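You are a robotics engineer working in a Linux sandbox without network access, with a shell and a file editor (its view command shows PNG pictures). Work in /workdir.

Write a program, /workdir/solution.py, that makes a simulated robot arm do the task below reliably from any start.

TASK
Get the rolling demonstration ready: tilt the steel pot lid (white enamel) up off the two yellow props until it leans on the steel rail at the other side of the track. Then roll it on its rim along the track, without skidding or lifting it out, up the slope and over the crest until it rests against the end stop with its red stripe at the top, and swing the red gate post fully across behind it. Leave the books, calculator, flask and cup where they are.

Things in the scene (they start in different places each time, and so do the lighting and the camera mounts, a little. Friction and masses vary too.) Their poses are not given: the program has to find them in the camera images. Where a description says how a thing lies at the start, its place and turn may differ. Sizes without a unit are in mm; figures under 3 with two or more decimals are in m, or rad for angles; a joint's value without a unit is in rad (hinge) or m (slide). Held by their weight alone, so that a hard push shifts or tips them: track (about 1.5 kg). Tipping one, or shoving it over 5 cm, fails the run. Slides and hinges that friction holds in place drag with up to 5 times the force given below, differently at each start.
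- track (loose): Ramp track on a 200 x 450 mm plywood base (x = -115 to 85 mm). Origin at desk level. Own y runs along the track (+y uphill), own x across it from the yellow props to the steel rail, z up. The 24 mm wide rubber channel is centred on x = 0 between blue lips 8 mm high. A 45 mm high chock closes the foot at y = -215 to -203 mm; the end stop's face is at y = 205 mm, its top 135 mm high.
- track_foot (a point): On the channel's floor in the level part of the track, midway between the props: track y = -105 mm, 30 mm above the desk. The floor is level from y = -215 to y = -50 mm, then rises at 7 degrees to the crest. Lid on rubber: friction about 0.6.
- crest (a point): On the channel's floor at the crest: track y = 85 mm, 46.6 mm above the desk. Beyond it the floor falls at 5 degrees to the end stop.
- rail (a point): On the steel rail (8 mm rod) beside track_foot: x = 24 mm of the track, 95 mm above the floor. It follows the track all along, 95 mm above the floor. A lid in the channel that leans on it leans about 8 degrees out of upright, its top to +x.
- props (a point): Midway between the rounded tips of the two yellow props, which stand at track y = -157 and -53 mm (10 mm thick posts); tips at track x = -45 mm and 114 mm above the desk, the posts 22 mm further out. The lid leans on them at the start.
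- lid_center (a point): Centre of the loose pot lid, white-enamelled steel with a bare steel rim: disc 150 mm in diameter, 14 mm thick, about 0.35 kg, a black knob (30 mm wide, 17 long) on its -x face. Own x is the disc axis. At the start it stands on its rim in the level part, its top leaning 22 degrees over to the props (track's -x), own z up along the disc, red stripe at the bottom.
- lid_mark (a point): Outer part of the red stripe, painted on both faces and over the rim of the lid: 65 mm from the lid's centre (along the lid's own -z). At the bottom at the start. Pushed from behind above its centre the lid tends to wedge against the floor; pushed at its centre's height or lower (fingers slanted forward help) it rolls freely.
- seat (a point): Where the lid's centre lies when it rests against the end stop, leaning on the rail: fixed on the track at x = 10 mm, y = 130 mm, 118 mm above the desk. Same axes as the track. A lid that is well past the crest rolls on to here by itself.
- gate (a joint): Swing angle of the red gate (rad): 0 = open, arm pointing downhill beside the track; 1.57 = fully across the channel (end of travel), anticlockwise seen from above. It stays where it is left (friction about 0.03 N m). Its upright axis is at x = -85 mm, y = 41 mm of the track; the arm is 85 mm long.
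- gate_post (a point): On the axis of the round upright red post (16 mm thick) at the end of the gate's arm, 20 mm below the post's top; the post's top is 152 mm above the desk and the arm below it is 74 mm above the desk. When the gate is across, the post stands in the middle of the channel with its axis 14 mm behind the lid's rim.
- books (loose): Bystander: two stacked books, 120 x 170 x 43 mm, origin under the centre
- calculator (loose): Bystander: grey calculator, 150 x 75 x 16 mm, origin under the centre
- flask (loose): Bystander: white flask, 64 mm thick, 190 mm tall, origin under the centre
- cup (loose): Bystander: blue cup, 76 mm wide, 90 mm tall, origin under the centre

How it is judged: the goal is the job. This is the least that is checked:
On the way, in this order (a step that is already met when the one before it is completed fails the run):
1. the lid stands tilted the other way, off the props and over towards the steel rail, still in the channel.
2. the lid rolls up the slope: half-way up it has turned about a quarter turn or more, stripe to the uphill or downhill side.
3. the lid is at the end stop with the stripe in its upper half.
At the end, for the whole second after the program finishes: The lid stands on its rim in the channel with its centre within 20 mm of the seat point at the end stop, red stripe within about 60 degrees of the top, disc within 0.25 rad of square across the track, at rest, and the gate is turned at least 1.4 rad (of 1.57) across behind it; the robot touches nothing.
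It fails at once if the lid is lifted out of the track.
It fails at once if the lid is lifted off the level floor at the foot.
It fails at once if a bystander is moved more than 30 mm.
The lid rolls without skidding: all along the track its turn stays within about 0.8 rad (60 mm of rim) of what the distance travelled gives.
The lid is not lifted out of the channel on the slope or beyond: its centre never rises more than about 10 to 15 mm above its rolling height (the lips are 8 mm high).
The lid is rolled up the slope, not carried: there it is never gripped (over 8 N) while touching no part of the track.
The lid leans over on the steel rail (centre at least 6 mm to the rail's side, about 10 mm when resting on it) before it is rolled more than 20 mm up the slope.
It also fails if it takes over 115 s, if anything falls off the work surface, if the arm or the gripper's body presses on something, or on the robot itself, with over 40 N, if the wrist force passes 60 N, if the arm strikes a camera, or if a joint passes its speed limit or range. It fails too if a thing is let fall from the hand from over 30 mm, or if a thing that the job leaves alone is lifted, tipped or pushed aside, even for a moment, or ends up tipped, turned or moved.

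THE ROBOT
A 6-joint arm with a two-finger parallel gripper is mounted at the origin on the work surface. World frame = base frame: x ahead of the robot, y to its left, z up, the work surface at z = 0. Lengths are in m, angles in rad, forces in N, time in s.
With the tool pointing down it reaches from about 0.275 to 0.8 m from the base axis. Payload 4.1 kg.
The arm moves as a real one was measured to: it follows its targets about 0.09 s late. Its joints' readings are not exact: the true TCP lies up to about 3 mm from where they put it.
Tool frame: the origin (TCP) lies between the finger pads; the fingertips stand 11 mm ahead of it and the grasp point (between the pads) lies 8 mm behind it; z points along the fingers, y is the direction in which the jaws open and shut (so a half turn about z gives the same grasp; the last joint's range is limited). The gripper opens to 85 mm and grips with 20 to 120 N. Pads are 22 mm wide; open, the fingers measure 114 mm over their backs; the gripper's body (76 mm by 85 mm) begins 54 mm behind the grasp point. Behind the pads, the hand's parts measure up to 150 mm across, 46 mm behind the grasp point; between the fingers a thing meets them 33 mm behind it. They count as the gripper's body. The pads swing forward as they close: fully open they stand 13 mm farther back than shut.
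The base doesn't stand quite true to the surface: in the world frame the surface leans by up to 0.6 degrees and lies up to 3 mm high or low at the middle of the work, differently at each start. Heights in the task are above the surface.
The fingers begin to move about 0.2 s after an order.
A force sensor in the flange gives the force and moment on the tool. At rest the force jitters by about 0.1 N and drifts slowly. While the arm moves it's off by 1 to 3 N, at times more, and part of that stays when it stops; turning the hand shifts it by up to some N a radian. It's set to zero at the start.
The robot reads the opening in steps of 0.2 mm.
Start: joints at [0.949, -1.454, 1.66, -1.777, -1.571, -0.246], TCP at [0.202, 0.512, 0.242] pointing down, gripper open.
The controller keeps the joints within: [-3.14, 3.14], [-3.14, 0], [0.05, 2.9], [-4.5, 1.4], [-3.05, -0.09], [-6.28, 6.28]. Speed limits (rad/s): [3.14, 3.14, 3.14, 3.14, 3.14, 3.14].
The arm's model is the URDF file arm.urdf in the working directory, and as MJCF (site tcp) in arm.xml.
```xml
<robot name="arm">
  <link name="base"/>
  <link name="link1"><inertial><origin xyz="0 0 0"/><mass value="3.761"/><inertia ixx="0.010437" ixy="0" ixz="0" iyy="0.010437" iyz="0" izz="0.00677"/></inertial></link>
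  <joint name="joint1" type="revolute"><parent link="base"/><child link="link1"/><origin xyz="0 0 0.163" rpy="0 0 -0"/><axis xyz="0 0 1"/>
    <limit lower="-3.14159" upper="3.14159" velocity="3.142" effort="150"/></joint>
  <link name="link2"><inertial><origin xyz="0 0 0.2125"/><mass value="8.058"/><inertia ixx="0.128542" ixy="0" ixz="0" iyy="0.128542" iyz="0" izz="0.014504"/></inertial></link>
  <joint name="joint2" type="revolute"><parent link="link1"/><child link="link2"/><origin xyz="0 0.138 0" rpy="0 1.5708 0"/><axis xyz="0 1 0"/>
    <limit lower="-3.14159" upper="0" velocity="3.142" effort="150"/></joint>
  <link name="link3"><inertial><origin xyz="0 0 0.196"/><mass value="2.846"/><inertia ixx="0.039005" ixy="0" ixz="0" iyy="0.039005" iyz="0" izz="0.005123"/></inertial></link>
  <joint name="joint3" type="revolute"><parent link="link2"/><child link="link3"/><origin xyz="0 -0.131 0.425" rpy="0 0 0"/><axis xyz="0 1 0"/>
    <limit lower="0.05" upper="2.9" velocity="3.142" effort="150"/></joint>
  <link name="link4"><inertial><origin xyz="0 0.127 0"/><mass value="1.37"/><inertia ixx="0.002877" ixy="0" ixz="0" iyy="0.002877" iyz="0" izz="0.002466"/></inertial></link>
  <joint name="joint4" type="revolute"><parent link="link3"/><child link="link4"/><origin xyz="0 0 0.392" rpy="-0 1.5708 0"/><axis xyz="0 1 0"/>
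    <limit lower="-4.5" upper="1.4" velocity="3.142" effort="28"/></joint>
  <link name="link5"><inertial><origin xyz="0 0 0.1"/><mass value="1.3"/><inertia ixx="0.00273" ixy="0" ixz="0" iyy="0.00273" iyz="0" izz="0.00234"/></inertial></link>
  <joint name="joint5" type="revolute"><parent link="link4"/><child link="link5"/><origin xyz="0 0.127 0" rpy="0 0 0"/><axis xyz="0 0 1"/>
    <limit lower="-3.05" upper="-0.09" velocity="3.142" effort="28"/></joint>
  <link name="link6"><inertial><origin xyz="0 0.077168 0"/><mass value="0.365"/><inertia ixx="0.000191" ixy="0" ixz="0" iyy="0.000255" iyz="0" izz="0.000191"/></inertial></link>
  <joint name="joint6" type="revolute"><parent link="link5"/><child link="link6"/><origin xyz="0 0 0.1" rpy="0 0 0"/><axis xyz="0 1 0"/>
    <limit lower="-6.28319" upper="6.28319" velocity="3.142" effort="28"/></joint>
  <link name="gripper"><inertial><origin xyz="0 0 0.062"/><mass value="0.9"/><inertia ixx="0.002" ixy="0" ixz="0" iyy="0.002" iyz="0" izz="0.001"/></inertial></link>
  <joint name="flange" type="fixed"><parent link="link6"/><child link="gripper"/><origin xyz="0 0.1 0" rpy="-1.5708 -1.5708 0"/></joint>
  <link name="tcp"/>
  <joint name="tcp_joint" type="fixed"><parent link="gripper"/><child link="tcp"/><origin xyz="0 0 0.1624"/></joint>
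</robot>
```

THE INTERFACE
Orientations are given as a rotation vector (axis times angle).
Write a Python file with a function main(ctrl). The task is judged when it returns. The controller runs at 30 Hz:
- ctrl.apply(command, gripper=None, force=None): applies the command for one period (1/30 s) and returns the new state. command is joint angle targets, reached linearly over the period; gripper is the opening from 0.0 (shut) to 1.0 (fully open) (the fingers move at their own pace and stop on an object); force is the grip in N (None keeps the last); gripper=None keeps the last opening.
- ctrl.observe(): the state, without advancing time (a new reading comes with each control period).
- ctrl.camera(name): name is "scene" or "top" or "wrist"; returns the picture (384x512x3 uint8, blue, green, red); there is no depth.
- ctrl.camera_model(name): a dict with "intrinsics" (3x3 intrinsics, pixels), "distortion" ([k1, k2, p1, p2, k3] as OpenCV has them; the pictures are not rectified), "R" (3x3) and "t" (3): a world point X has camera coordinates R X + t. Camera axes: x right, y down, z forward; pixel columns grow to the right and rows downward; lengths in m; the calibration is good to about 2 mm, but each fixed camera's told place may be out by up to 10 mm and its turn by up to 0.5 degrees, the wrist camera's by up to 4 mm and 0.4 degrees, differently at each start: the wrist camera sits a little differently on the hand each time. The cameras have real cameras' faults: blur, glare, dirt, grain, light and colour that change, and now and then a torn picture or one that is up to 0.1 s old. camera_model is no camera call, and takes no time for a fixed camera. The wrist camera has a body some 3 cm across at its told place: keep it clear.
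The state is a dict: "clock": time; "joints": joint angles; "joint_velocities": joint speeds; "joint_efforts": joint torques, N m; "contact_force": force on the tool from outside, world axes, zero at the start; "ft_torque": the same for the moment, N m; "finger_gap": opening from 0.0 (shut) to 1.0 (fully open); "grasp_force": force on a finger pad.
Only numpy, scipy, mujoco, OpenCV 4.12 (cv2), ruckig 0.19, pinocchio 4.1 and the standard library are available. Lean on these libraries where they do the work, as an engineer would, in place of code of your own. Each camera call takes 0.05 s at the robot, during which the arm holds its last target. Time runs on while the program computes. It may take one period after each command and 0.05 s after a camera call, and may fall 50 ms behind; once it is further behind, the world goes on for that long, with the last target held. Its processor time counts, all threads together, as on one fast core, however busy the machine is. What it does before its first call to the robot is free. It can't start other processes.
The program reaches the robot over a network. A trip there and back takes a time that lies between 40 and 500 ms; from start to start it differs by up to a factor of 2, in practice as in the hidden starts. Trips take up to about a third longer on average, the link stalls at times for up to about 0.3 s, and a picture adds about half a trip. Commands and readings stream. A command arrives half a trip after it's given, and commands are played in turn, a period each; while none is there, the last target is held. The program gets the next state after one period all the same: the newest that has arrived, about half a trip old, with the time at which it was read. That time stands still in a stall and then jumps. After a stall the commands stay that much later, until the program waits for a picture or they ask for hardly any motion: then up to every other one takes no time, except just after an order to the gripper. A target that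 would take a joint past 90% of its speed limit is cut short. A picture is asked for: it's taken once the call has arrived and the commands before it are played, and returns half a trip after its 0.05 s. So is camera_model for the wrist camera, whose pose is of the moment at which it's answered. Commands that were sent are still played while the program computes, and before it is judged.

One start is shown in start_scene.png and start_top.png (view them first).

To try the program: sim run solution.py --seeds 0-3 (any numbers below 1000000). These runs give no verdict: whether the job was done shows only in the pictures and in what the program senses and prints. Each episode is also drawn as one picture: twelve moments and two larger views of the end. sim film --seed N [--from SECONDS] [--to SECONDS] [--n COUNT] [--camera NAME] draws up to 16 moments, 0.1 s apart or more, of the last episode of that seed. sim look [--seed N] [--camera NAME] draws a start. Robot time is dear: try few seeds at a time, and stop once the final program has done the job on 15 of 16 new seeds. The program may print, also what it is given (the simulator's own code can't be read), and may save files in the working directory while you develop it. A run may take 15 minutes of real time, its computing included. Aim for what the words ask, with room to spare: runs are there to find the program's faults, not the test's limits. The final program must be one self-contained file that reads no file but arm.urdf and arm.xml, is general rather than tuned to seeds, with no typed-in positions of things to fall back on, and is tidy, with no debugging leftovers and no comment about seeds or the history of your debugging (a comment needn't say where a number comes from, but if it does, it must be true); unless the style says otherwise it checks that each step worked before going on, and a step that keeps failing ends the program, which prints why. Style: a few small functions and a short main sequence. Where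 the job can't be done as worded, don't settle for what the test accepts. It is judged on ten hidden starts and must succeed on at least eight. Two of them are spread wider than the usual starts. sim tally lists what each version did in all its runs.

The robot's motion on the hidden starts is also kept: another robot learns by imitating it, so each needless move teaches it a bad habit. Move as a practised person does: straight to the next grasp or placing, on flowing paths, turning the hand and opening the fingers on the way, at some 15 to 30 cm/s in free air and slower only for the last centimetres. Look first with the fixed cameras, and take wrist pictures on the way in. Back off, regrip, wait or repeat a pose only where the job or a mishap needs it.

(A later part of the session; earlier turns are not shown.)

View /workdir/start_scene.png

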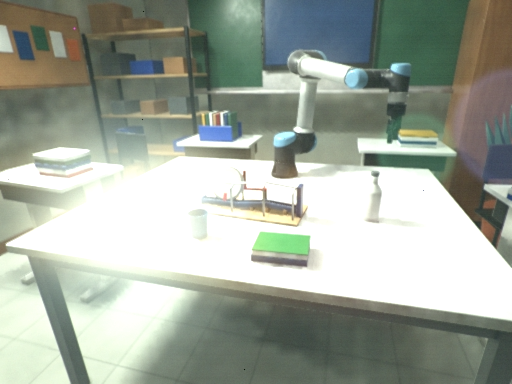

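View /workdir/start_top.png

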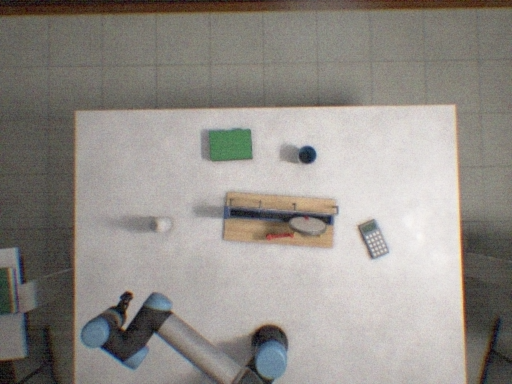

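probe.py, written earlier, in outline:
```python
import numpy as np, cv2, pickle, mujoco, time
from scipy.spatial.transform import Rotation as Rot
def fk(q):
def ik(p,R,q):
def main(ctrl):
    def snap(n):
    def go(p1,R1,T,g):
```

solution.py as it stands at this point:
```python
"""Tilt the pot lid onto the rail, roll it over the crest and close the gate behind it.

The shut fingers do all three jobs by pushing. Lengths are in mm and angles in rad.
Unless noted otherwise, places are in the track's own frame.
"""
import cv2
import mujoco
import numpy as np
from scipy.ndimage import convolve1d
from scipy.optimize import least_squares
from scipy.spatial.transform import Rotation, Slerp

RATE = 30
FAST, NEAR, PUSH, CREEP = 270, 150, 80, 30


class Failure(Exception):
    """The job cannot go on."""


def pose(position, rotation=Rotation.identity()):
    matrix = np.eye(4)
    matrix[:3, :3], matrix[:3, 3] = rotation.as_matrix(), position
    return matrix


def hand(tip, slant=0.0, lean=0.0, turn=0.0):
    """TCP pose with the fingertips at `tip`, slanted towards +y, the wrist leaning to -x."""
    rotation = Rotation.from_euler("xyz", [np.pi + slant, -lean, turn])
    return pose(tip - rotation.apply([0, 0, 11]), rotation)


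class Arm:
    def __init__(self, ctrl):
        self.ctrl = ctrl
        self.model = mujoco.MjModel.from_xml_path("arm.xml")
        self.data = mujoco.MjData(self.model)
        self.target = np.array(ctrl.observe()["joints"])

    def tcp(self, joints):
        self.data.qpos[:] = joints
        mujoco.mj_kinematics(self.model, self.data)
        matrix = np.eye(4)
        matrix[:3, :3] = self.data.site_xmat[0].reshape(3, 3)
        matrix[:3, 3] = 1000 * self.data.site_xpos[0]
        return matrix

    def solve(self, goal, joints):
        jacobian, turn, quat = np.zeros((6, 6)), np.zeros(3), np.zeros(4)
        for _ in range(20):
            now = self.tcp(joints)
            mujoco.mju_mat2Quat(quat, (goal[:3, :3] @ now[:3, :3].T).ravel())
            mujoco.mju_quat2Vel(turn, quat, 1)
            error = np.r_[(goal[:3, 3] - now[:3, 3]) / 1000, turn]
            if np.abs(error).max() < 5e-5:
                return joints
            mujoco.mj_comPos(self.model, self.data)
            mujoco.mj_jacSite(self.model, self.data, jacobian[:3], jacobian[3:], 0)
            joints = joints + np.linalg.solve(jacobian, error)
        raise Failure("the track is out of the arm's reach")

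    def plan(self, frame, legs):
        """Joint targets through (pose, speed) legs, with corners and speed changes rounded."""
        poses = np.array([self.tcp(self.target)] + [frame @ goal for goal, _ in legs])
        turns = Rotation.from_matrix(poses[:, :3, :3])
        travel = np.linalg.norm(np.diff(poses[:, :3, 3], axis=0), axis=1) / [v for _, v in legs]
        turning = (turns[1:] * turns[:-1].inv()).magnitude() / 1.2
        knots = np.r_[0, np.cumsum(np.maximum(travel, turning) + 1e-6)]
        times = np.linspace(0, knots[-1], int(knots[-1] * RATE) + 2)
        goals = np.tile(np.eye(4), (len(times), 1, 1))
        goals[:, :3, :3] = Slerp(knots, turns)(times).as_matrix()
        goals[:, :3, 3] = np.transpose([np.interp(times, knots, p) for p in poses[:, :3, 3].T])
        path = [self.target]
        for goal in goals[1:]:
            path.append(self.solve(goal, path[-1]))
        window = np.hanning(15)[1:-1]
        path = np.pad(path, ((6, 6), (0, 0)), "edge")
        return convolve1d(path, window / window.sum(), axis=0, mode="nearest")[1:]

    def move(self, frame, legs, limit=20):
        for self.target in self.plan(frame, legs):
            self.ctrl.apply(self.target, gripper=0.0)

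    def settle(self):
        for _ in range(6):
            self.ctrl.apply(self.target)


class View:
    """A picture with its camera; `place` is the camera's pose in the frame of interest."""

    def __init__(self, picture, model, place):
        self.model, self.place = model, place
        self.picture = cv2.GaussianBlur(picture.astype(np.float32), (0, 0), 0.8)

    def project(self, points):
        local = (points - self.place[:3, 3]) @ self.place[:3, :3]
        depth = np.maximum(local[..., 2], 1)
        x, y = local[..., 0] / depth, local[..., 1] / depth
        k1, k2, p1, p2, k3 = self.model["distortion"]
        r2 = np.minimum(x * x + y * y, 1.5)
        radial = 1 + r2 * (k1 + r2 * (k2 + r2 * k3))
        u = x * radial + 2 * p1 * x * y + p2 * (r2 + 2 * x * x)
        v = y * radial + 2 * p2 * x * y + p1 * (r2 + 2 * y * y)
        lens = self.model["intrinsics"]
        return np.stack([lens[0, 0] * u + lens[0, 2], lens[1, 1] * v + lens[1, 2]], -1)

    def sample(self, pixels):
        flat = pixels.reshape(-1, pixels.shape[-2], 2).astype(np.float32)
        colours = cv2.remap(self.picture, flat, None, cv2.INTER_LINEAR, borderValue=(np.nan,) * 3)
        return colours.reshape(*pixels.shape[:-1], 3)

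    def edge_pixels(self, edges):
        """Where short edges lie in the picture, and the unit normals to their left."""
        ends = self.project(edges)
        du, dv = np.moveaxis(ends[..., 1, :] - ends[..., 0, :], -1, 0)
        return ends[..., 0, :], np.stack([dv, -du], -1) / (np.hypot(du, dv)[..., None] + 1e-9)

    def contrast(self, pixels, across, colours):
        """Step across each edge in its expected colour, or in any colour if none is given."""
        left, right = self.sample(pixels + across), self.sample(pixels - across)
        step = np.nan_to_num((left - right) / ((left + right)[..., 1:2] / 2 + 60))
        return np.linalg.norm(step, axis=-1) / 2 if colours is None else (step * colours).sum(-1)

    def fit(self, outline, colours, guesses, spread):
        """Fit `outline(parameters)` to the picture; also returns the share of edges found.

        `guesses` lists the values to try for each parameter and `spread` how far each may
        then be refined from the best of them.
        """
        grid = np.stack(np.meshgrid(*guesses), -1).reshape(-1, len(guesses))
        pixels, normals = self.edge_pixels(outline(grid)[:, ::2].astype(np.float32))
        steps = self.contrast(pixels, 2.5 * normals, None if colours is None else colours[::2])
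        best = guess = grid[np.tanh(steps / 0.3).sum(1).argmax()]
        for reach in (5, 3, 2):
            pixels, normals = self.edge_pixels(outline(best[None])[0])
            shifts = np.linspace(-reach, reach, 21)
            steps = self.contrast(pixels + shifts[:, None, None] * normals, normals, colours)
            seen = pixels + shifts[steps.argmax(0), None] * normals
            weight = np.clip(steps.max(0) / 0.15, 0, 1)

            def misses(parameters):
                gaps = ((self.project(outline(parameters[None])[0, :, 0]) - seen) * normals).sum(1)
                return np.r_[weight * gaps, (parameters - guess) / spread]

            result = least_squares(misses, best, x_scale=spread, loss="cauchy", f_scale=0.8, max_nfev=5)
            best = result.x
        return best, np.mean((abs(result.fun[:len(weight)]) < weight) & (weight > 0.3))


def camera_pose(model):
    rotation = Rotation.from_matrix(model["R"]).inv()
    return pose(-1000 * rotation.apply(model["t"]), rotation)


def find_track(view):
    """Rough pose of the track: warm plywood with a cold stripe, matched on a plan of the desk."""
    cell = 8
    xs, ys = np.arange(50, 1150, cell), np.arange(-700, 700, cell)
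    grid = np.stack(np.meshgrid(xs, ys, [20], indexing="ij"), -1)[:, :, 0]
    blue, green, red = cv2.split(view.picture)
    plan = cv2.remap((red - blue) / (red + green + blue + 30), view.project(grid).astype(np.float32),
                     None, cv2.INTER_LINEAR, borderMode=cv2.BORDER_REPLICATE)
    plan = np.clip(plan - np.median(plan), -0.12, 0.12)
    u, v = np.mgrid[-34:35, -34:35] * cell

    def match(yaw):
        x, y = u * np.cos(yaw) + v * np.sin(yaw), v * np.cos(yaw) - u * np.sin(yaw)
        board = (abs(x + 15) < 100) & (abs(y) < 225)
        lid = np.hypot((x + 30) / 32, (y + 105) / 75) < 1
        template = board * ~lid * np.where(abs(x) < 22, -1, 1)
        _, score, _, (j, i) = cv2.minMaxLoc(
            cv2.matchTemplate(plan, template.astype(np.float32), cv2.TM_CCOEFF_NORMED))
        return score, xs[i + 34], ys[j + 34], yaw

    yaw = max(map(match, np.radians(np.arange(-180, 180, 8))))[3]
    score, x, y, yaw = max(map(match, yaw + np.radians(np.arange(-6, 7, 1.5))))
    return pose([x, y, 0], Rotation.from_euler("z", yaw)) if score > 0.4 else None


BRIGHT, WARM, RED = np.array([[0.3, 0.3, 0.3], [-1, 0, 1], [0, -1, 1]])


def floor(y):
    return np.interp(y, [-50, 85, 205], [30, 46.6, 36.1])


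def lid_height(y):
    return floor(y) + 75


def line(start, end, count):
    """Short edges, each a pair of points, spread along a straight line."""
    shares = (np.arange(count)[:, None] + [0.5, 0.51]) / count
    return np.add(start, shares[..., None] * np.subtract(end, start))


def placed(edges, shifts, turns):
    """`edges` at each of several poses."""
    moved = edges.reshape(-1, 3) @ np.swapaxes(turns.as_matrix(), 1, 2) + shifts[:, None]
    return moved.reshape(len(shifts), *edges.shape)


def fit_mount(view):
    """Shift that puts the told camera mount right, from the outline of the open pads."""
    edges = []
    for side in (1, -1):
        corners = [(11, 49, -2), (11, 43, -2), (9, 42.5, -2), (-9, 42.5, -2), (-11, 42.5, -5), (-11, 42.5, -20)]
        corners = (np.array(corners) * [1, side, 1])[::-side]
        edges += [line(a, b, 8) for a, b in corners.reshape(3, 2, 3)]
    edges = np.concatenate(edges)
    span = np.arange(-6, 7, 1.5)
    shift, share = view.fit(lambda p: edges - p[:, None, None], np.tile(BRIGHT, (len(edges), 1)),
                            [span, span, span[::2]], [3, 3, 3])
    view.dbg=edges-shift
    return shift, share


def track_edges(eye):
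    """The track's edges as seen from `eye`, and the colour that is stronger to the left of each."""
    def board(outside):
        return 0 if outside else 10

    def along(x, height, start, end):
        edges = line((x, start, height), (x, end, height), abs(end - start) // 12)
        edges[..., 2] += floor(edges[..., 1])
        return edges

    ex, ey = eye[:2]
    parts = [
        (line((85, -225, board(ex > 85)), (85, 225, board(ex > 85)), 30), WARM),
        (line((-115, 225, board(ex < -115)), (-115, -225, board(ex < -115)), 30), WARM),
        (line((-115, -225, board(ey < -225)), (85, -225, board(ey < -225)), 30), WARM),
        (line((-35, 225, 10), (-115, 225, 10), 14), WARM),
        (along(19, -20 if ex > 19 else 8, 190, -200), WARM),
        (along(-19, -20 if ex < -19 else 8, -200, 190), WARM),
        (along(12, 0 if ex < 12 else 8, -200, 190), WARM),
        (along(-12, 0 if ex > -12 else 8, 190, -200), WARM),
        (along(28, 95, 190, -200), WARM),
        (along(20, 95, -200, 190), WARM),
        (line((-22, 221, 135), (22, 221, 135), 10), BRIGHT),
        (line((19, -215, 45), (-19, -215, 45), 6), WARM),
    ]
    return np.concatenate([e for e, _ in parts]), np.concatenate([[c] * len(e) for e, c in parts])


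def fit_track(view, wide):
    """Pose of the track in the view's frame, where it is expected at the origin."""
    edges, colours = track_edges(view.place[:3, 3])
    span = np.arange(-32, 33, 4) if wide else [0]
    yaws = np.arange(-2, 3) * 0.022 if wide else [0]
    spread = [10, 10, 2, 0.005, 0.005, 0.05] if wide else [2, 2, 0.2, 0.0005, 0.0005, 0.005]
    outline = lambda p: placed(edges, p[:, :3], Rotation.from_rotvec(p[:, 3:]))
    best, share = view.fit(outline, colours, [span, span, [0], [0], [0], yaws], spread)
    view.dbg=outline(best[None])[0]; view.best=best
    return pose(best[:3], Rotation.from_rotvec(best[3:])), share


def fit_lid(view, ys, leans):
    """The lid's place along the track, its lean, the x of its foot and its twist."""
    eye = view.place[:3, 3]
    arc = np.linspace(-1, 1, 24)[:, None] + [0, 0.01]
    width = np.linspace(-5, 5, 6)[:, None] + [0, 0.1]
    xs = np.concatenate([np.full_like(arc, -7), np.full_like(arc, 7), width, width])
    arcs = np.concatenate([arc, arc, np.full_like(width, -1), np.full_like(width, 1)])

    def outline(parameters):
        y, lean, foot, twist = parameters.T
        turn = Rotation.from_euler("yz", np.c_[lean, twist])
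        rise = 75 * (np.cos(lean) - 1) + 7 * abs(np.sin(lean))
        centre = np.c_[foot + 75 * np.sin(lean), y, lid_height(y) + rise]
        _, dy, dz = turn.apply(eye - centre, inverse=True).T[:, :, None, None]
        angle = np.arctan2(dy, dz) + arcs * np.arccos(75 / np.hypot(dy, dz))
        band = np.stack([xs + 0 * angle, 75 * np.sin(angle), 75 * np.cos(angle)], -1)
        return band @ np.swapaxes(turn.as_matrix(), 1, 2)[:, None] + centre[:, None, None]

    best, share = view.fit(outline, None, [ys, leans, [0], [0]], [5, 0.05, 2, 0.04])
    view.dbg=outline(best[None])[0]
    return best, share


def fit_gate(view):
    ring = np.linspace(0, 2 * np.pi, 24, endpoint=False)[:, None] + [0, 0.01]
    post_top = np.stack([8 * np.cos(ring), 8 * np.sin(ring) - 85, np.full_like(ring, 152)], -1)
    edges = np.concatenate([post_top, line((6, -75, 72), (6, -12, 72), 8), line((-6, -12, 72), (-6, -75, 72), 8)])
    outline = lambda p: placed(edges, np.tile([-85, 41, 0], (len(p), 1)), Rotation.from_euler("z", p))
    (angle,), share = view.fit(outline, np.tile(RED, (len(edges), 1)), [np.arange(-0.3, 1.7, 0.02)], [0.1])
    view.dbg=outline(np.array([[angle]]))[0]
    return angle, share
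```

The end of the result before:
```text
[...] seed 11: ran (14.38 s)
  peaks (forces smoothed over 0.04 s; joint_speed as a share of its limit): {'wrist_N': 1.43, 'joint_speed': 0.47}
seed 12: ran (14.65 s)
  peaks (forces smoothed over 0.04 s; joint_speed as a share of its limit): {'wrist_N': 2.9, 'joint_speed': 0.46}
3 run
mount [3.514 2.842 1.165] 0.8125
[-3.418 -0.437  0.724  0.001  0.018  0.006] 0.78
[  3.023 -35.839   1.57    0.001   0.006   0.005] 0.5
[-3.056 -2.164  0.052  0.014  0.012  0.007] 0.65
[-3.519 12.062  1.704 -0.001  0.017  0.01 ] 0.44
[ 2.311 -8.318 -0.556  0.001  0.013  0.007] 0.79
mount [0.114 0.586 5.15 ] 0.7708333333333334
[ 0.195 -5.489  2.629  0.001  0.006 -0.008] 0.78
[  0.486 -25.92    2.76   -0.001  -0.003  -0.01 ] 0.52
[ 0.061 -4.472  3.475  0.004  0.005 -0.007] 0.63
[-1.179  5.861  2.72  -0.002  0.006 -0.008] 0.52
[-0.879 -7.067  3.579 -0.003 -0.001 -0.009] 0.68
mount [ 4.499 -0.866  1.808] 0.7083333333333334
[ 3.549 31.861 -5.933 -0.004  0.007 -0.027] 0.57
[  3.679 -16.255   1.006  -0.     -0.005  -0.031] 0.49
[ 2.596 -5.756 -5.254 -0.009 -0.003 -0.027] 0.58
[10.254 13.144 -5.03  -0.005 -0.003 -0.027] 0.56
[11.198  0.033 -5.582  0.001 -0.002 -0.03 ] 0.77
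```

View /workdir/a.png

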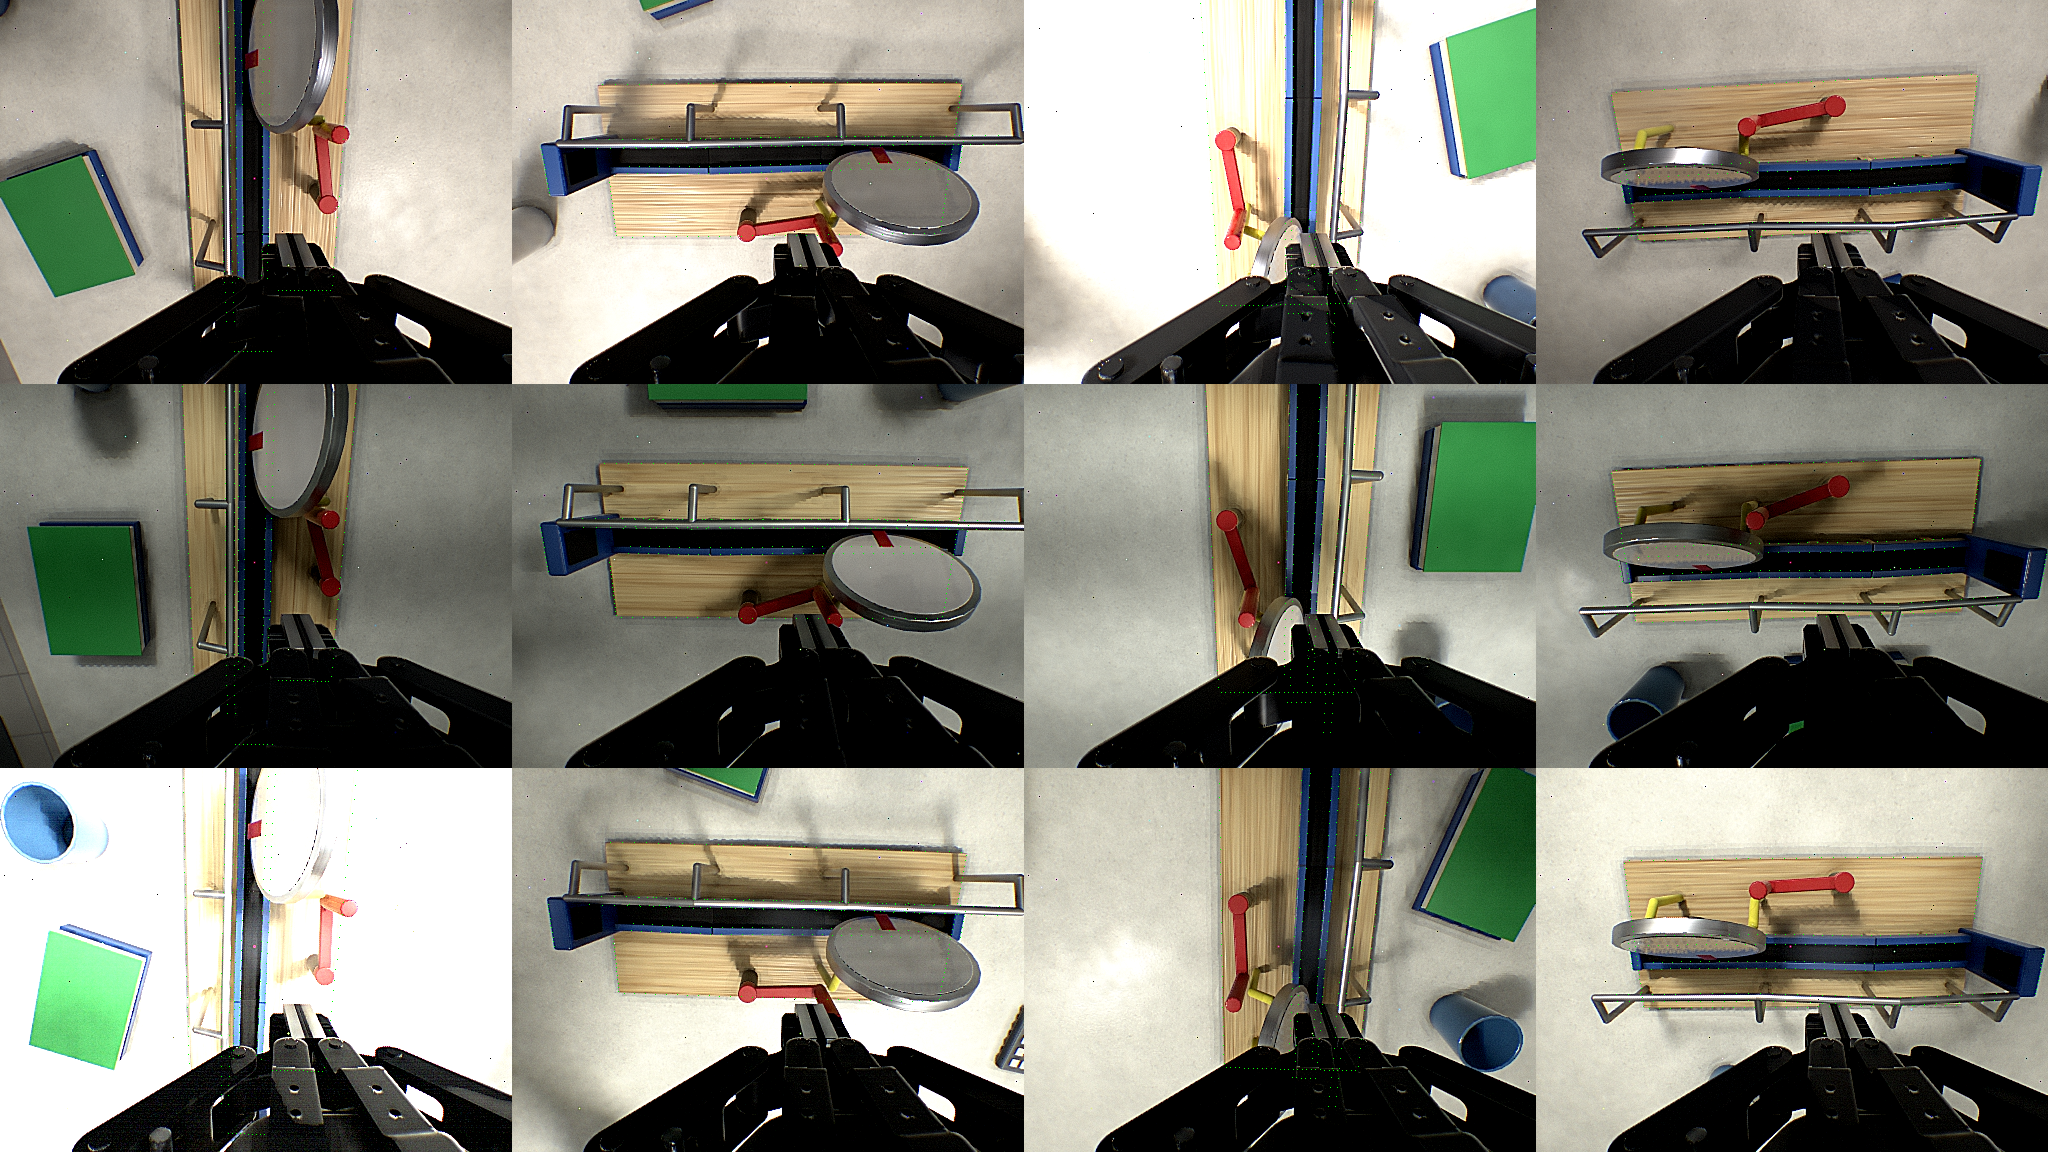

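```bash
cd /workdir; python - <<'E'
s=open('solution.py').read()
s=s.replace("corners = (np.array(corners) * [1, side, 1])[::-side]","corners = ((np.array(corners) - [0.9, 0, 3.3]) * [1, side, 1])[::-side]")
s=s.replace("    return np.concatenate([e for e, _ in parts])","    track_edges.n=[len(e) for e,_ in parts]\n    return np.concatenate([e for e, _ in parts])")
s=s.replace('''        (line((-22, 221, 135), (22, 221, 135), 10), BRIGHT),
        (line((19, -215, 45), (-19, -215, 45), 6), WARM),
''','''        (line((85, 225, 10), (65, 225, 10), 4), WARM),
        (line((-22, 221, 135), (22, 221, 135), 20), BRIGHT),
        (line((19, -215, 45), (-19, -215, 45), 12), WARM),
        (ring((-85, 41, 74), 9.5, 28)[:20], RED),
''').replace("(-115, 225, 10), 14)","(-115, 225, 10), 24)")
s=s.replace('''def placed(''','''def ring(centre, radius, count):
    """Short edges anticlockwise around a level circle, starting at -y."""
    angle = np.linspace(0, 2 * np.pi, count, endpoint=False)[:, None] + [0.9, 0.91]
    return centre + radius * np.stack([np.sin(angle), -np.cos(angle), 0 * angle], -1)


def placed(''')
open('solution.py','w').write(s)
E
cat > t5.py <<'E'
from solution import *
import pickle,glob,time
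np.set_printoptions(precision=3,suppress=True,linewidth=170)
A=[];B=[]
for f in sorted(glob.glob('d/[ch]_*')):
    o=pickle.load(open(f,'rb'))
    s,q=fit_mount(View(o['w0'],o['wm'],o['mount']))
    for k,(im,tcp) in enumerate(o['v'] if 'v' in o else [(o['w1'],o['tcp'])]):
        if k in(1,3): continue
        v=View(im,o['wm'],np.linalg.inv(o['tr'])@tcp@pose(s)@o['mount']); T,q=fit_track(v,True)
        e,c=track_edges(v.place[:3,3]); px,n=v.edge_pixels(v.dbg); sh=np.linspace(-3,3,31)
        st=v.contrast(px+sh[:,None,None]*n,n,c); r=sh[st.argmax(0)]; r[st.max(0)<.06]=np.nan
        i=np.cumsum(track_edges.n)[:-1]
        m=np.array([np.nanmedian(x) for x in np.split(r,i)]); print(k,v.best,round(q,2),m.round(1),v.place[0,3].round())
        if k==0: A.append(m); B.append(v.best)
print(np.nanmean(A,0),np.mean(B,0))
E
python t5.py 2>/dev/null
```

```text
0 [-0.755 -3.365  1.884 -0.001  0.018  0.006] 0.8 [-0.6 -0.1 -0.4 -0.2  0.4  1.   1.  -0.2  0.1  0.  -0.4 -0.6 -0.6 -0.9] -6.0
2 [-0.593 -3.89   1.464  0.005  0.013  0.008] 0.67 [-0.2 -0.1 -0.5 -0.2  0.4  0.4  1.4 -0.6  0.4  0.   0.3 -0.4 -0.3 -1. ] 54.0
4 [-0.194 -4.686  1.281 -0.005  0.014  0.005] 0.78 [ 0.  -0.6 -0.2 -0.2  0.4 -1.5 -0.1 -0.1 -0.4  0.   0.6 -0.4  0.  -0.9] -85.0
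0 [-1.825 -3.823 -1.649 -0.003  0.007 -0.009] 0.78 [-0.2  0.2 -0.4 -0.2  0.4  1.2  0.4 -0.6 -0.2 -0.2 -0.4 -0.4 -0.4 -0.9] -11.0
2 [-1.946 -4.15  -1.517  0.001  0.005 -0.007] 0.65 [ 0.   0.6 -1.4 -0.4  0.   0.4  0.2 -1.1  0.  -0.8 -0.4 -0.3 -0.1 -0.8] 49.0
4 [ 1.126 -6.254 -1.317 -0.01   0.001 -0.011] 0.67 [ 0.  -0.2 -0.4 -0.6 -0.2 -2.6 -1.2  0.  -0.2  0.2  0.3 -0.5 -2.2 -1.2] -80.0
0 [ 6.276 -4.132 -4.473 -0.009  0.005 -0.027] 0.72 [ 0.   0.2  0.   0.6  0.4  0.6  1.  -0.4  0.2  0.   0.  -0.4  0.2 -1. ] -5.0
2 [ 6.104 -4.278 -4.127 -0.016 -0.002 -0.027] 0.62 [-0.4  0.2  0.   0.2  1.2  0.6  1.2 -0.6  1.   0.4  0.2  0.   0.  -0.6] 55.0
4 [ 7.548 -0.531 -4.135 -0.001 -0.002 -0.031] 0.77 [ 0.4  0.   0.2  0.3  0.2 -1.4 -0.2 -0.2  0.2  0.2  0.2  0.2  0.  -0.6] -86.0
0 [-14.15   -4.803  -2.986   0.      0.013  -0.014] 0.76 [-0.1  0.3 -0.1  0.   0.6  1.2  0.8 -0.3 -0.8 -0.4 -0.4 -0.1 -0.2 -0.9] -10.0
0 [ -1.442 -17.19   -0.804  -0.002   0.02   -0.013] 0.84 [-0.4  0.   0.  -0.2  0.2  0.6  0.5 -0.6  0.   0.  -0.2 -0.2 -0.1 -0.8] -7.0
0 [-0.377  3.708  1.969 -0.002  0.02  -0.021] 0.74 [ 0.   0.2  0.2  0.2  0.8  0.7  0.9 -0.4  0.6  0.4  0.1  0.   0.6 -1.2] -8.0
0 [-0.074 -4.182  3.123 -0.006  0.017  0.001] 0.8 [-0.2  0.2 -0.4 -0.2  0.6  0.8  0.9  0.2  0.   0.  -0.6 -0.2 -0.2 -0.5] -9.0
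0 [-8.983 -3.395  2.343 -0.003  0.012 -0.008] 0.75 [-0.2  0.3 -0.4  0.   0.6  0.6  1.  -0.2  0.2  0.2 -0.2 -0.2 -0.4 -0.7] -6.0
[-0.212  0.163 -0.187  0.     0.5    0.837  0.813 -0.312  0.013  0.    -0.262 -0.262 -0.137 -0.863] [-2.666 -4.648 -0.074 -0.003  0.014 -0.011]
```

```bash
cd /workdir; cat > solution.py <<'E'
"""Tilt the pot lid onto the rail, roll it over the crest and close the gate behind it.

The shut fingers do all three jobs by pushing. The top camera finds the track roughly; wrist
pictures on the way to each job place track, lid and gate exactly and check the job before.
Lengths are in mm and angles in rad. Places are in the track's frame unless noted otherwise.
"""
from collections import namedtuple

import cv2
import mujoco
import numpy as np
from scipy.ndimage import convolve1d
from scipy.optimize import least_squares
from scipy.spatial.transform import Rotation, Slerp

RATE = 30
FAST, NEAR, PUSH, GENTLE = 270, 170, 85, 40  # mm/s
TRIES = 3
FORCE_LIMIT = 15  # N of change within one move

LID_RADIUS, LID_HALF_WIDTH = 75, 7
RAIL_FACE, RAIL_HEIGHT = 20, 95
SLOPE_Y, CREST_Y, SEAT_Y = -50, 85, 130
GATE_AXIS, GATE_ARM, GATE_SHUT = np.array([-85, 41, 0]), 85, 1.57
POST_RADIUS, POST_TOP = 8, 152
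TIP_AHEAD, PAD_HALF_WIDTH, PAD_THICKNESS = 11, 11, 8

# Hand attitudes (slant, lean). The rolling one keeps the hand between the rail and the props.
LOOKING, ROLLING = (0.3, 0.0), (0.52, 0.21)

BRIGHT, WARM, RED = np.array([[0.3, 0.3, 0.3], [-1, 0, 1], [0, -1, 1]])  # weights on B, G, R

Lid = namedtuple("Lid", "y lean foot twist")


class Failure(Exception):
    """The job cannot go on."""


# ---------------------------------------------------------------- geometry

def pose(position, rotation=Rotation.identity()):
    matrix = np.eye(4)
    matrix[:3, :3], matrix[:3, 3] = rotation.as_matrix(), position
    return matrix


def hand(tip, slant=0.0, lean=0.0, turn=0.0):
    """TCP pose with the fingertips at `tip`, slanted towards +y, the wrist leaning to -x."""
    rotation = Rotation.from_euler("xyz", [np.pi + slant, -lean, turn])
    return pose(tip - rotation.apply([0, 0, TIP_AHEAD]), rotation)


def floor(y):
    return np.interp(y, [SLOPE_Y, CREST_Y, 205], [30, 46.6, 36.1])


def line(start, end, count):
    """Short edges, each a pair of points, spread along a straight line."""
    shares = (np.arange(count)[:, None] + [0.5, 0.6]) / count
    return np.add(start, shares[..., None] * np.subtract(end, start))


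def ring(centre, radius, count):
    """Short edges anticlockwise around a level circle."""
    angle = np.linspace(0, 2 * np.pi, count, endpoint=False)[:, None] + [0, 0.01]
    return centre + radius * np.stack([np.cos(angle), np.sin(angle), 0 * angle], -1)


def placed(edges, shifts, turns):
    """`edges` at each of several poses."""
    moved = edges.reshape(-1, 3) @ np.swapaxes(turns.as_matrix(), 1, 2) + shifts[:, None]
    return moved.reshape(-1, *edges.shape)


# ---------------------------------------------------------------- arm

class Arm:
    def __init__(self, ctrl):
        self.model = mujoco.MjModel.from_xml_path("arm.xml")
        self.data = mujoco.MjData(self.model)
        self.ctrl = ctrl
        self.target = np.array(ctrl.observe()["joints"])

    def tcp(self, joints):
        self.data.qpos[:] = joints
        mujoco.mj_kinematics(self.model, self.data)
        matrix = np.eye(4)
        matrix[:3, :3] = self.data.site_xmat[0].reshape(3, 3)
        matrix[:3, 3] = 1000 * self.data.site_xpos[0]
        return matrix

    def solve(self, goal, joints):
        """Inverse kinematics by Newton steps from nearby `joints`."""
        jacobian, turn, quat = np.zeros((6, 6)), np.zeros(3), np.zeros(4)
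        for _ in range(20):
            now = self.tcp(joints)
            mujoco.mju_mat2Quat(quat, (goal[:3, :3] @ now[:3, :3].T).ravel())
            mujoco.mju_quat2Vel(turn, quat, 1)
            error = np.r_[(goal[:3, 3] - now[:3, 3]) / 1000, turn]
            if np.abs(error).max() < 5e-5:
                return joints
            mujoco.mj_comPos(self.model, self.data)
            mujoco.mj_jacSite(self.model, self.data, jacobian[:3], jacobian[3:], 0)
            joints = joints + np.linalg.solve(jacobian, error)
        raise Failure("the track is out of the arm's reach")

    def plan(self, frame, legs):
        """Joint targets through (pose, speed) legs, with corners and speed changes rounded."""
        poses = np.array([self.tcp(self.target)] + [frame @ goal for goal, _ in legs])
        turns = Rotation.from_matrix(poses[:, :3, :3])
        travel = np.linalg.norm(np.diff(poses[:, :3, 3], axis=0), axis=1) / [v for _, v in legs]
        turning = (turns[1:] * turns[:-1].inv()).magnitude() / 1.2
        knots = np.r_[0, np.cumsum(np.maximum(travel, turning) + 1e-6)]
        times = np.linspace(0, knots[-1], int(knots[-1] * RATE) + 2)
        goals = np.tile(np.eye(4), (len(times), 1, 1))
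        goals[:, :3, :3] = Slerp(knots, turns)(times).as_matrix()
        goals[:, :3, 3] = np.transpose([np.interp(times, knots, p) for p in poses[:, :3, 3].T])
        path = [self.target]
        for goal in goals[1:]:
            path.append(self.solve(goal, path[-1]))
        window = np.hanning(15)[1:-1]
        path = np.pad(path, ((6, 6), (0, 0)), "edge")
        return convolve1d(path, window / window.sum(), axis=0, mode="nearest")[1:]

    def move(self, frame, *parts):
        """Go through each list of legs in one flowing motion."""
        for legs in parts:
            for self.target in self.plan(frame, legs):
                self.ctrl.apply(self.target, gripper=0.0)

    def settle(self):
        """Let the arm catch up, so that even a slightly old picture shows it at its target."""
        for _ in range(4):
            self.ctrl.apply(self.target)


# ---------------------------------------------------------------- vision

def camera_pose(model):
    rotation = Rotation.from_matrix(model["R"]).inv()
    return pose(-1000 * rotation.apply(model["t"]), rotation)


class View:
    """A picture with its camera; `place` is the camera's pose in the frame of interest."""

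    def __init__(self, picture, model, place):
        self.picture = cv2.GaussianBlur(picture.astype(np.float32), (0, 0), 0.8)
        self.model, self.place = model, place

    def project(self, points):
        local = (points - self.place[:3, 3]) @ self.place[:3, :3]
        depth = np.maximum(local[..., 2], 1)
        x, y = local[..., 0] / depth, local[..., 1] / depth
        k1, k2, p1, p2, k3 = self.model["distortion"]
        r2 = np.minimum(x * x + y * y, 1.5)
        radial = 1 + r2 * (k1 + r2 * (k2 + r2 * k3))
        u = x * radial + 2 * p1 * x * y + p2 * (r2 + 2 * x * x)
        v = y * radial + 2 * p2 * x * y + p1 * (r2 + 2 * y * y)
        lens = self.model["intrinsics"]
        return np.stack([lens[0, 0] * u + lens[0, 2], lens[1, 1] * v + lens[1, 2]], -1)

    def sample(self, pixels):
        """Colours at a 2-D array of pixels; NaN outside the picture."""
        return cv2.remap(self.picture, pixels.astype(np.float32), None, cv2.INTER_LINEAR,
                         borderValue=(np.nan,) * 3)

    def edge_pixels(self, edges):
        """Where short edges lie in the picture, and the unit normals to their left."""
        ends = self.project(edges)
        du, dv = np.moveaxis(ends[..., 1, :] - ends[..., 0, :], -1, 0)
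        return ends[..., 0, :], np.stack([dv, -du], -1) / (np.hypot(du, dv)[..., None] + 1e-9)

    def contrast(self, pixels, across, colours):
        """Step across each edge in its expected colour, or in any colour if none is given."""
        left, right = self.sample(pixels + across), self.sample(pixels - across)
        step = np.nan_to_num((left - right) / ((left + right)[..., 1:2] / 2 + 60))
        return np.linalg.norm(step, axis=-1) / 2 if colours is None else (step * colours).sum(-1)

    def fit(self, outline, colours, guesses, spread):
        """Fit `outline(parameters)` to the picture; also returns the share of its edges found.

        `guesses` lists the values to try for each parameter, and `spread` how far each is
        then likely to be from the best of them.
        """
        grid = np.stack(np.meshgrid(*guesses), -1).reshape(-1, len(guesses))
        pixels, normals = self.edge_pixels(outline(grid))
        best = guess = grid[np.tanh(self.contrast(pixels, 2.5 * normals, colours) / 0.3).sum(1).argmax()]
        for reach in (5, 3, 2):
            pixels, normals = self.edge_pixels(outline(best[None])[0])
            shifts = np.linspace(-reach, reach, 21)
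            steps = self.contrast(pixels + shifts[:, None, None] * normals, normals, colours)
            seen = pixels + shifts[steps.argmax(0), None] * normals
            weight = np.clip(steps.max(0) / 0.15, 0, 1)

            def misses(parameters):
                gaps = ((self.project(outline(parameters[None])[0, :, 0]) - seen) * normals).sum(1)
                return np.r_[weight * gaps, (parameters - guess) / spread]

            result = least_squares(misses, best, x_scale=spread, loss="cauchy", f_scale=0.8, max_nfev=5)
            best = result.x
        return best, np.mean((abs(result.fun[:len(weight)]) < 1.5 * weight) & (weight > 0.3))


def find_track(view):
    """Rough world pose of the track: warm plywood with a cold stripe, on a plan of the desk."""
    cell, half = 8, 34
    xs, ys = np.arange(50, 1150, cell), np.arange(-700, 700, cell)
    desk = np.stack(np.meshgrid(xs, ys, [20], indexing="ij"), -1)[:, :, 0]
    colours = view.sample(view.project(desk))
    warmth = colours @ WARM / (colours.sum(-1) + 30)
    plan = np.clip(np.nan_to_num(warmth - np.nanmedian(warmth)), -0.12, 0.12).astype(np.float32)
    u, v = np.mgrid[-half:half + 1, -half:half + 1] * cell

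    def match(yaw):
        x, y = u * np.cos(yaw) + v * np.sin(yaw), v * np.cos(yaw) - u * np.sin(yaw)
        board = (abs(x + 15) < 100) & (abs(y) < 225)
        lid = np.hypot((x + 30) / 32, (y + 105) / LID_RADIUS) < 1
        template = (board * ~lid * np.where(abs(x) < 22, -1, 1)).astype(np.float32)
        _, score, _, (j, i) = cv2.minMaxLoc(cv2.matchTemplate(plan, template, cv2.TM_CCOEFF_NORMED))
        return score, xs[i + half], ys[j + half], yaw

    yaw = max(map(match, np.radians(np.arange(-180, 180, 8))))[3]
    score, x, y, yaw = max(map(match, yaw + np.radians(np.arange(-6, 7, 1.5))))
    return pose([x, y, 0], Rotation.from_euler("z", yaw)) if score > 0.5 else None


def fit_mount(view):
    """The wrist camera's true pose on the hand, from the outline of the open pads."""
    pad = np.array([(10, 49, -5.3), (10, 43, -5.3), (8, 42.5, -5.3), (-10, 42.5, -5.3),
                    (-12, 42.5, -8), (-12, 42.5, -23)])
    ends = np.concatenate([pad[::-1], pad * [1, -1, 1]]).reshape(-1, 2, 3)
    edges = np.concatenate([line(start, end, 8) for start, end in ends])
    span = np.arange(-4.5, 5, 1.5)
    shift, share = view.fit(lambda p: edges - p[:, None, None], BRIGHT, [span, span, span[1::2]], [3, 3, 3])
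    return pose(shift) @ view.place if share > 0.5 else None


def track_edges(eye):
    """The track's edges as seen from `eye`, and the colour that is stronger to the left of each."""
    def along(x, height, start, end):
        edges = line((x, start, height), (x, end, height), 20)
        edges[..., 2] += floor(edges[..., 1])
        return edges

    x, y = eye[:2]
    far, near, foot = (0 if side_shows else 10 for side_shows in (x > 85, x < -115, y < -225))
    parts = [
        (line((85, -225, far), (85, 225, far), 20), WARM),  # base
        (line((-115, 225, near), (-115, -225, near), 20), WARM),
        (line((-115, -225, foot), (85, -225, foot), 20), WARM),
        (line((-35, 225, 10), (-115, 225, 10), 16), WARM),
        (along(20, -6 if x > 20 else 8, 190, -200), WARM),  # lips
        (along(-20, -6 if x < -20 else 8, -200, 190), WARM),
        (along(12, 0 if x < 12 else 8, -200, 190), WARM),
        (along(-12, 0 if x > -12 else 8, 190, -200), WARM),
        (along(RAIL_FACE + 8, RAIL_HEIGHT, 190, -200), WARM),  # rail
        (along(RAIL_FACE, RAIL_HEIGHT, -200, 190), WARM),
        (line((-22, 221, 135), (22, 221, 135), 12), BRIGHT),  # end stop
        (line((19, -215, 45), (-19, -215, 45), 8), WARM),  # chock
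        (ring(GATE_AXIS + [0, 0, 74], 10, 20), RED),  # gate hub
    ]
    return np.concatenate([e for e, _ in parts]), np.concatenate([[c] * len(e) for e, c in parts])


def fit_track(view, rough):
    """Pose of the track in the view's frame, where it is expected about at the origin."""
    edges, colours = track_edges(view.place[:3, 3])

    def outline(parameters):
        return placed(edges, parameters[:, :3], Rotation.from_rotvec(parameters[:, 3:]))

    if rough:
        span, spread = np.arange(-32, 33, 4), [10, 10, 2, 0.005, 0.005, 0.05]
        best, _ = view.fit(outline, colours, [span, span[::4], [0], [0], [0], [-0.03, 0, 0.03]], spread)
        guesses = [best[0], np.arange(-40, 41, 2), 0, 0, 0, best[5]]
    else:
        span, spread = np.arange(-6, 7, 3), [2, 2, 0.1, 0.0002, 0.0002, 0.005]
        guesses = [span, span, 0, 0, 0, 0]
    best, share = view.fit(outline, colours, [np.atleast_1d(g) for g in guesses], spread)
    return pose(best[:3], Rotation.from_rotvec(best[3:])) if share > (0.5 if rough else 0.25) else None


def lid_poses(parameters):
    y, lean, foot, twist = np.transpose(parameters)
    height = LID_RADIUS * np.cos(lean) + LID_HALF_WIDTH * abs(np.sin(lean))
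    return np.c_[foot + LID_RADIUS * np.sin(lean), y, floor(y) + height], Rotation.from_euler("yz", np.c_[lean, twist])


def fit_lid(view, ys, leans):
    """The lid, from the outline of the part of its rim that faces the camera."""
    arc, width = np.linspace(-1, 1, 20)[:, None] + [0, 0.01], np.linspace(-0.7, 0.7, 6)[:, None] + [0, 0.01]
    across = LID_HALF_WIDTH * np.concatenate([0 * arc - 1, 0 * arc + 1, width, width])
    around = np.concatenate([arc, arc, 0 * width - 1, 0 * width + 1])

    def outline(parameters):
        centres, turns = lid_poses(parameters)
        _, y, z = turns.apply(view.place[:3, 3] - centres, inverse=True).T[:, :, None, None]
        angle = np.arctan2(y, z) + around * np.arccos(LID_RADIUS / np.hypot(y, z))
        rim = np.stack([across + 0 * angle, LID_RADIUS * np.sin(angle), LID_RADIUS * np.cos(angle)], -1)
        return rim @ np.swapaxes(turns.as_matrix(), 1, 2)[:, None] + centres[:, None, None]

    best, share = view.fit(outline, None, [ys, leans, [0], [0]], [5, 0.05, 2, 0.04])
    return Lid(*best) if share > 0.4 else None


def fit_gate(view):
    """The gate's angle, from the top of its post and the sides of its arm."""
    edges = np.concatenate([ring(np.array([0, -GATE_ARM, POST_TOP]), POST_RADIUS - 0.5, 24),
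                            line((6, -75, 72), (6, -12, 72), 10), line((-6, -12, 72), (-6, -75, 72), 10)])
    (angle,), share = view.fit(lambda p: placed(edges, GATE_AXIS[None], Rotation.from_euler("z", p)),
                               RED, [np.arange(-0.3, 1.7, 0.02)], [0.1])
    return angle if share > 0.25 else None


def main(ctrl):
    arm = Arm(ctrl)
    top, wm = ctrl.camera_model("top"), ctrl.camera_model("wrist")
    track = find_track(View(ctrl.camera("top"), top, camera_pose(top)))
    mount = fit_mount(View(ctrl.camera("wrist"), wm, np.linalg.inv(arm.tcp(arm.target)) @ camera_pose(wm)))

    def look(rough=False):
        nonlocal track
        arm.settle()
        v = View(ctrl.camera("wrist"), wm, np.linalg.inv(track) @ arm.tcp(arm.target) @ mount)
        c = fit_track(v, rough)
        if c is not None:
            track = track @ c
            v.place = np.linalg.inv(c) @ v.place
        return v

    arm.move(track, [(hand([-75, -85, 245], *LOOKING), FAST)])
    v = look(True)
    lid = fit_lid(v, np.arange(-160, -40, 3), np.arange(-.42, -.33, .015)); g = fit_gate(v)
    y = lid.y
    arm.move(track, [(hand([-90, y, 175], *LOOKING), NEAR), (hand([-84, y, 153], *LOOKING), PUSH), (hand([-68, y, 153], *LOOKING), GENTLE),
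                     (hand([-45, y, 159], *LOOKING), PUSH), (hand([-14, y, 163], *LOOKING), PUSH), (hand([0, y, 163], *LOOKING), GENTLE)],
             [(hand([-14, y - 10, 166], *LOOKING), PUSH), (hand([-10, y - 90, 160], *ROLLING), NEAR)])
    v = look()
    lid = fit_lid(v, np.arange(-160, -40, 3), np.arange(-.04, .2, .012))

    def behind(y):
        a = np.interp(y, [-90, -50], [0.22, 0.3])
        return hand([0.5, y - 75 * np.cos(a) - 7, floor(y) + 75 - 75 * np.sin(a) - 4], *ROLLING)
    y = lid.y
    arm.move(track, [(pose([0, 0, 25]) @ behind(y - 16), NEAR), (behind(y - 12), PUSH), (behind(y + 6), GENTLE), (behind(-50), PUSH), (behind(75), PUSH), (behind(110), 60),
                     (pose([-8, 0, 70]) @ behind(100), NEAR), (hand([-55, -15, 200], *LOOKING), NEAR)])
    v = look()
    lid = fit_lid(v, np.arange(100, 140, 3), np.arange(-.04, .2, .012)); g = fit_gate(v)

    def post(a, gap=0, z=134):
        return pose(GATE_AXIS, Rotation.from_euler("z", a)) @ hand([-19 - gap, -83, z])
    arm.move(track, [(post(g, 12, 172), NEAR), (post(g, 9), NEAR), (post(g, -3), GENTLE)] + [(post(a), PUSH) for a in np.linspace(g + .1, 1.48, 12)] + [(post(1.57), GENTLE)],
             [(post(1.57, 10, 140), PUSH), (post(1.57, 10, 220), NEAR)])
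    v = look()
    lid = fit_lid(v, np.arange(100, 140, 3), np.arange(-.04, .2, .012)); g = fit_gate(v)
E
cat > wrap.py <<'E'

_main=main
def main(ctrl):
    import pickle
    np.set_printoptions(precision=3,suppress=True,linewidth=170)
    log={'s':[],'pics':[],'fits':[],'moves':[]}
    class C:
        def __getattr__(s,n): return getattr(ctrl,n)
        def apply(s,q,**k):
            st=ctrl.apply(q,**k); log['s'].append((st['clock'],np.array(q),np.array(st['joints']),np.array(st['contact_force']))); return st
        def camera(s,n):
            im=ctrl.camera(n); log['pics'].append((n,im)); return im
    f0=View.fit; p0=Arm.plan
    def fit(v,outline,*a):
        b,q=f0(v,outline,*a); log['fits'].append((len(log['pics'])-1,outline.__qualname__.split('.')[0],b,q,v.project(outline(b[None])[0,:,0]),v.place.copy(),v.model,ctrl.observe()['clock'])); return b,q
    def plan(a,fr,legs): log['moves'].append((len(log['s']),fr.copy())); return p0(a,fr,legs)
    View.fit=fit; Arm.plan=plan
    try: _main(C())
    finally:
        key=f"{abs(ctrl.camera_model('top')['t'][0]*1e6):.0f}"
        print('KEY',key)
        for f in log['fits']: print(f'{f[7]:5.1f}',f[0],f[1],f[2],round(f[3],2))
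        pickle.dump(log,open(f'd/r_{key}.pkl','wb'))
E
cat > show.py <<'E'
import sys,pickle,numpy as np,cv2
from probe import fk
rows=[]
for key in sys.argv[1:]:
    L=pickle.load(open(f'd/r_{key}.pkl','rb')); ims=[]
    for i,(n,im) in enumerate(L['pics']):
        if i<2: continue
        im=im.copy()
        for name,c in [('fit_track',(0,255,0)),('fit_lid',(255,0,255)),('fit_gate',(255,255,0))]:
            F=[f for f in L['fits'] if f[0]==i and f[1]==name]
            for u in (F[-1][4] if F else []): cv2.circle(im,tuple(np.clip(np.round(u),-9,999).astype(int)),0,c,-1)
        ims.append(im)
    rows.append(np.hstack((ims+[ims[0]*0]*4)[:4]))
    P=np.full((200,2048,3),255,np.uint8); S=L['s']; T=np.array([s[0] for s in S]); R=L['moves'][-1][1]
    F=np.array([s[3] for s in S])@R[:3,:3]; X=(np.array([fk(s[2])[0] for s in S])*1000-R[:3,3])@R[:3,:3]
    x=(T/T[-1]*2040).astype(int)
    for k in range(-10,11,5): cv2.line(P,(0,100-k*9),(2048,100-k*9),(210,210,210))
    for t in range(int(T[-1])+1): cv2.putText(P,str(t),(int(t/T[-1]*2040),197),0,.4,(0,0,0))
    for i,_ in L['moves']: cv2.line(P,(x[min(i,len(x)-1)],0),(x[min(i,len(x)-1)],200),(150,150,150))
    for j,c in enumerate([(0,0,255),(0,160,0),(255,0,0)]):
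        cv2.polylines(P,[np.c_[x,100-F[:,j]*9].astype(np.int32)],False,c,2)
        for a,b in zip(x[::2],X[::2,j]): cv2.circle(P,(int(a),int(np.clip(100-b*.4,0,199))),0,c,-1)
    rows.append(P)
cv2.imwrite('a.png',np.vstack(rows))
E
cat > go.sh <<'E'
cat solution.py wrap.py > dev.py; sim run dev.py --seeds $1 | tee last.txt | grep -v drawn; python show.py $(grep KEY last.txt | awk '{print $2}' | head -${2:-3}); grep drawn last.txt | tail -1
E
sh go.sh 0
```

View /workdir/a.png

```text
seed 0: ran (20.08 s, 0.05 s of it while the program computed)
  peaks (forces smoothed over 0.04 s; joint_speed as a share of its limit): {'wrist_N': 7.05, 'joint_speed': 0.29}
  printed:
    KEY 32049
      0.7 1 fit_mount [ 2.425 -0.869  0.545] 0.83
      4.4 2 fit_track [ -9.282 -18.821   0.422  -0.004   0.013  -0.008] 0.59
      4.4 2 fit_track [-9.135 -3.509  2.348 -0.003  0.012 -0.008] 0.76
      4.4 2 fit_lid [-95.572  -0.448   8.98   -0.011] 0.88
      4.4 2 fit_gate [0.191] 0.52
      8.5 3 fit_track [ 0.286 -0.979 -0.001  0.    -0.     0.002] 0.47
      8.5 3 fit_lid [-135.57     0.124   -0.131    0.002] 0.65
     14.4 4 fit_track [-0.531 -0.564 -0.005  0.     0.    -0.002] 0.55
     14.4 4 fit_lid [128.171   0.023   0.183   0.004] 0.73
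     14.4 4 fit_gate [0.201] 0.68
     18.7 5 fit_track [ 0.207 -1.152 -0.013  0.     0.    -0.001] 0.46
     18.7 5 fit_lid [129.931   0.017   0.134  -0.008] 0.42
     18.7 5 fit_gate [1.568] 0.86
1 run
seed 0 drawn, picture: /workdir/pics/film_13_0.png
```

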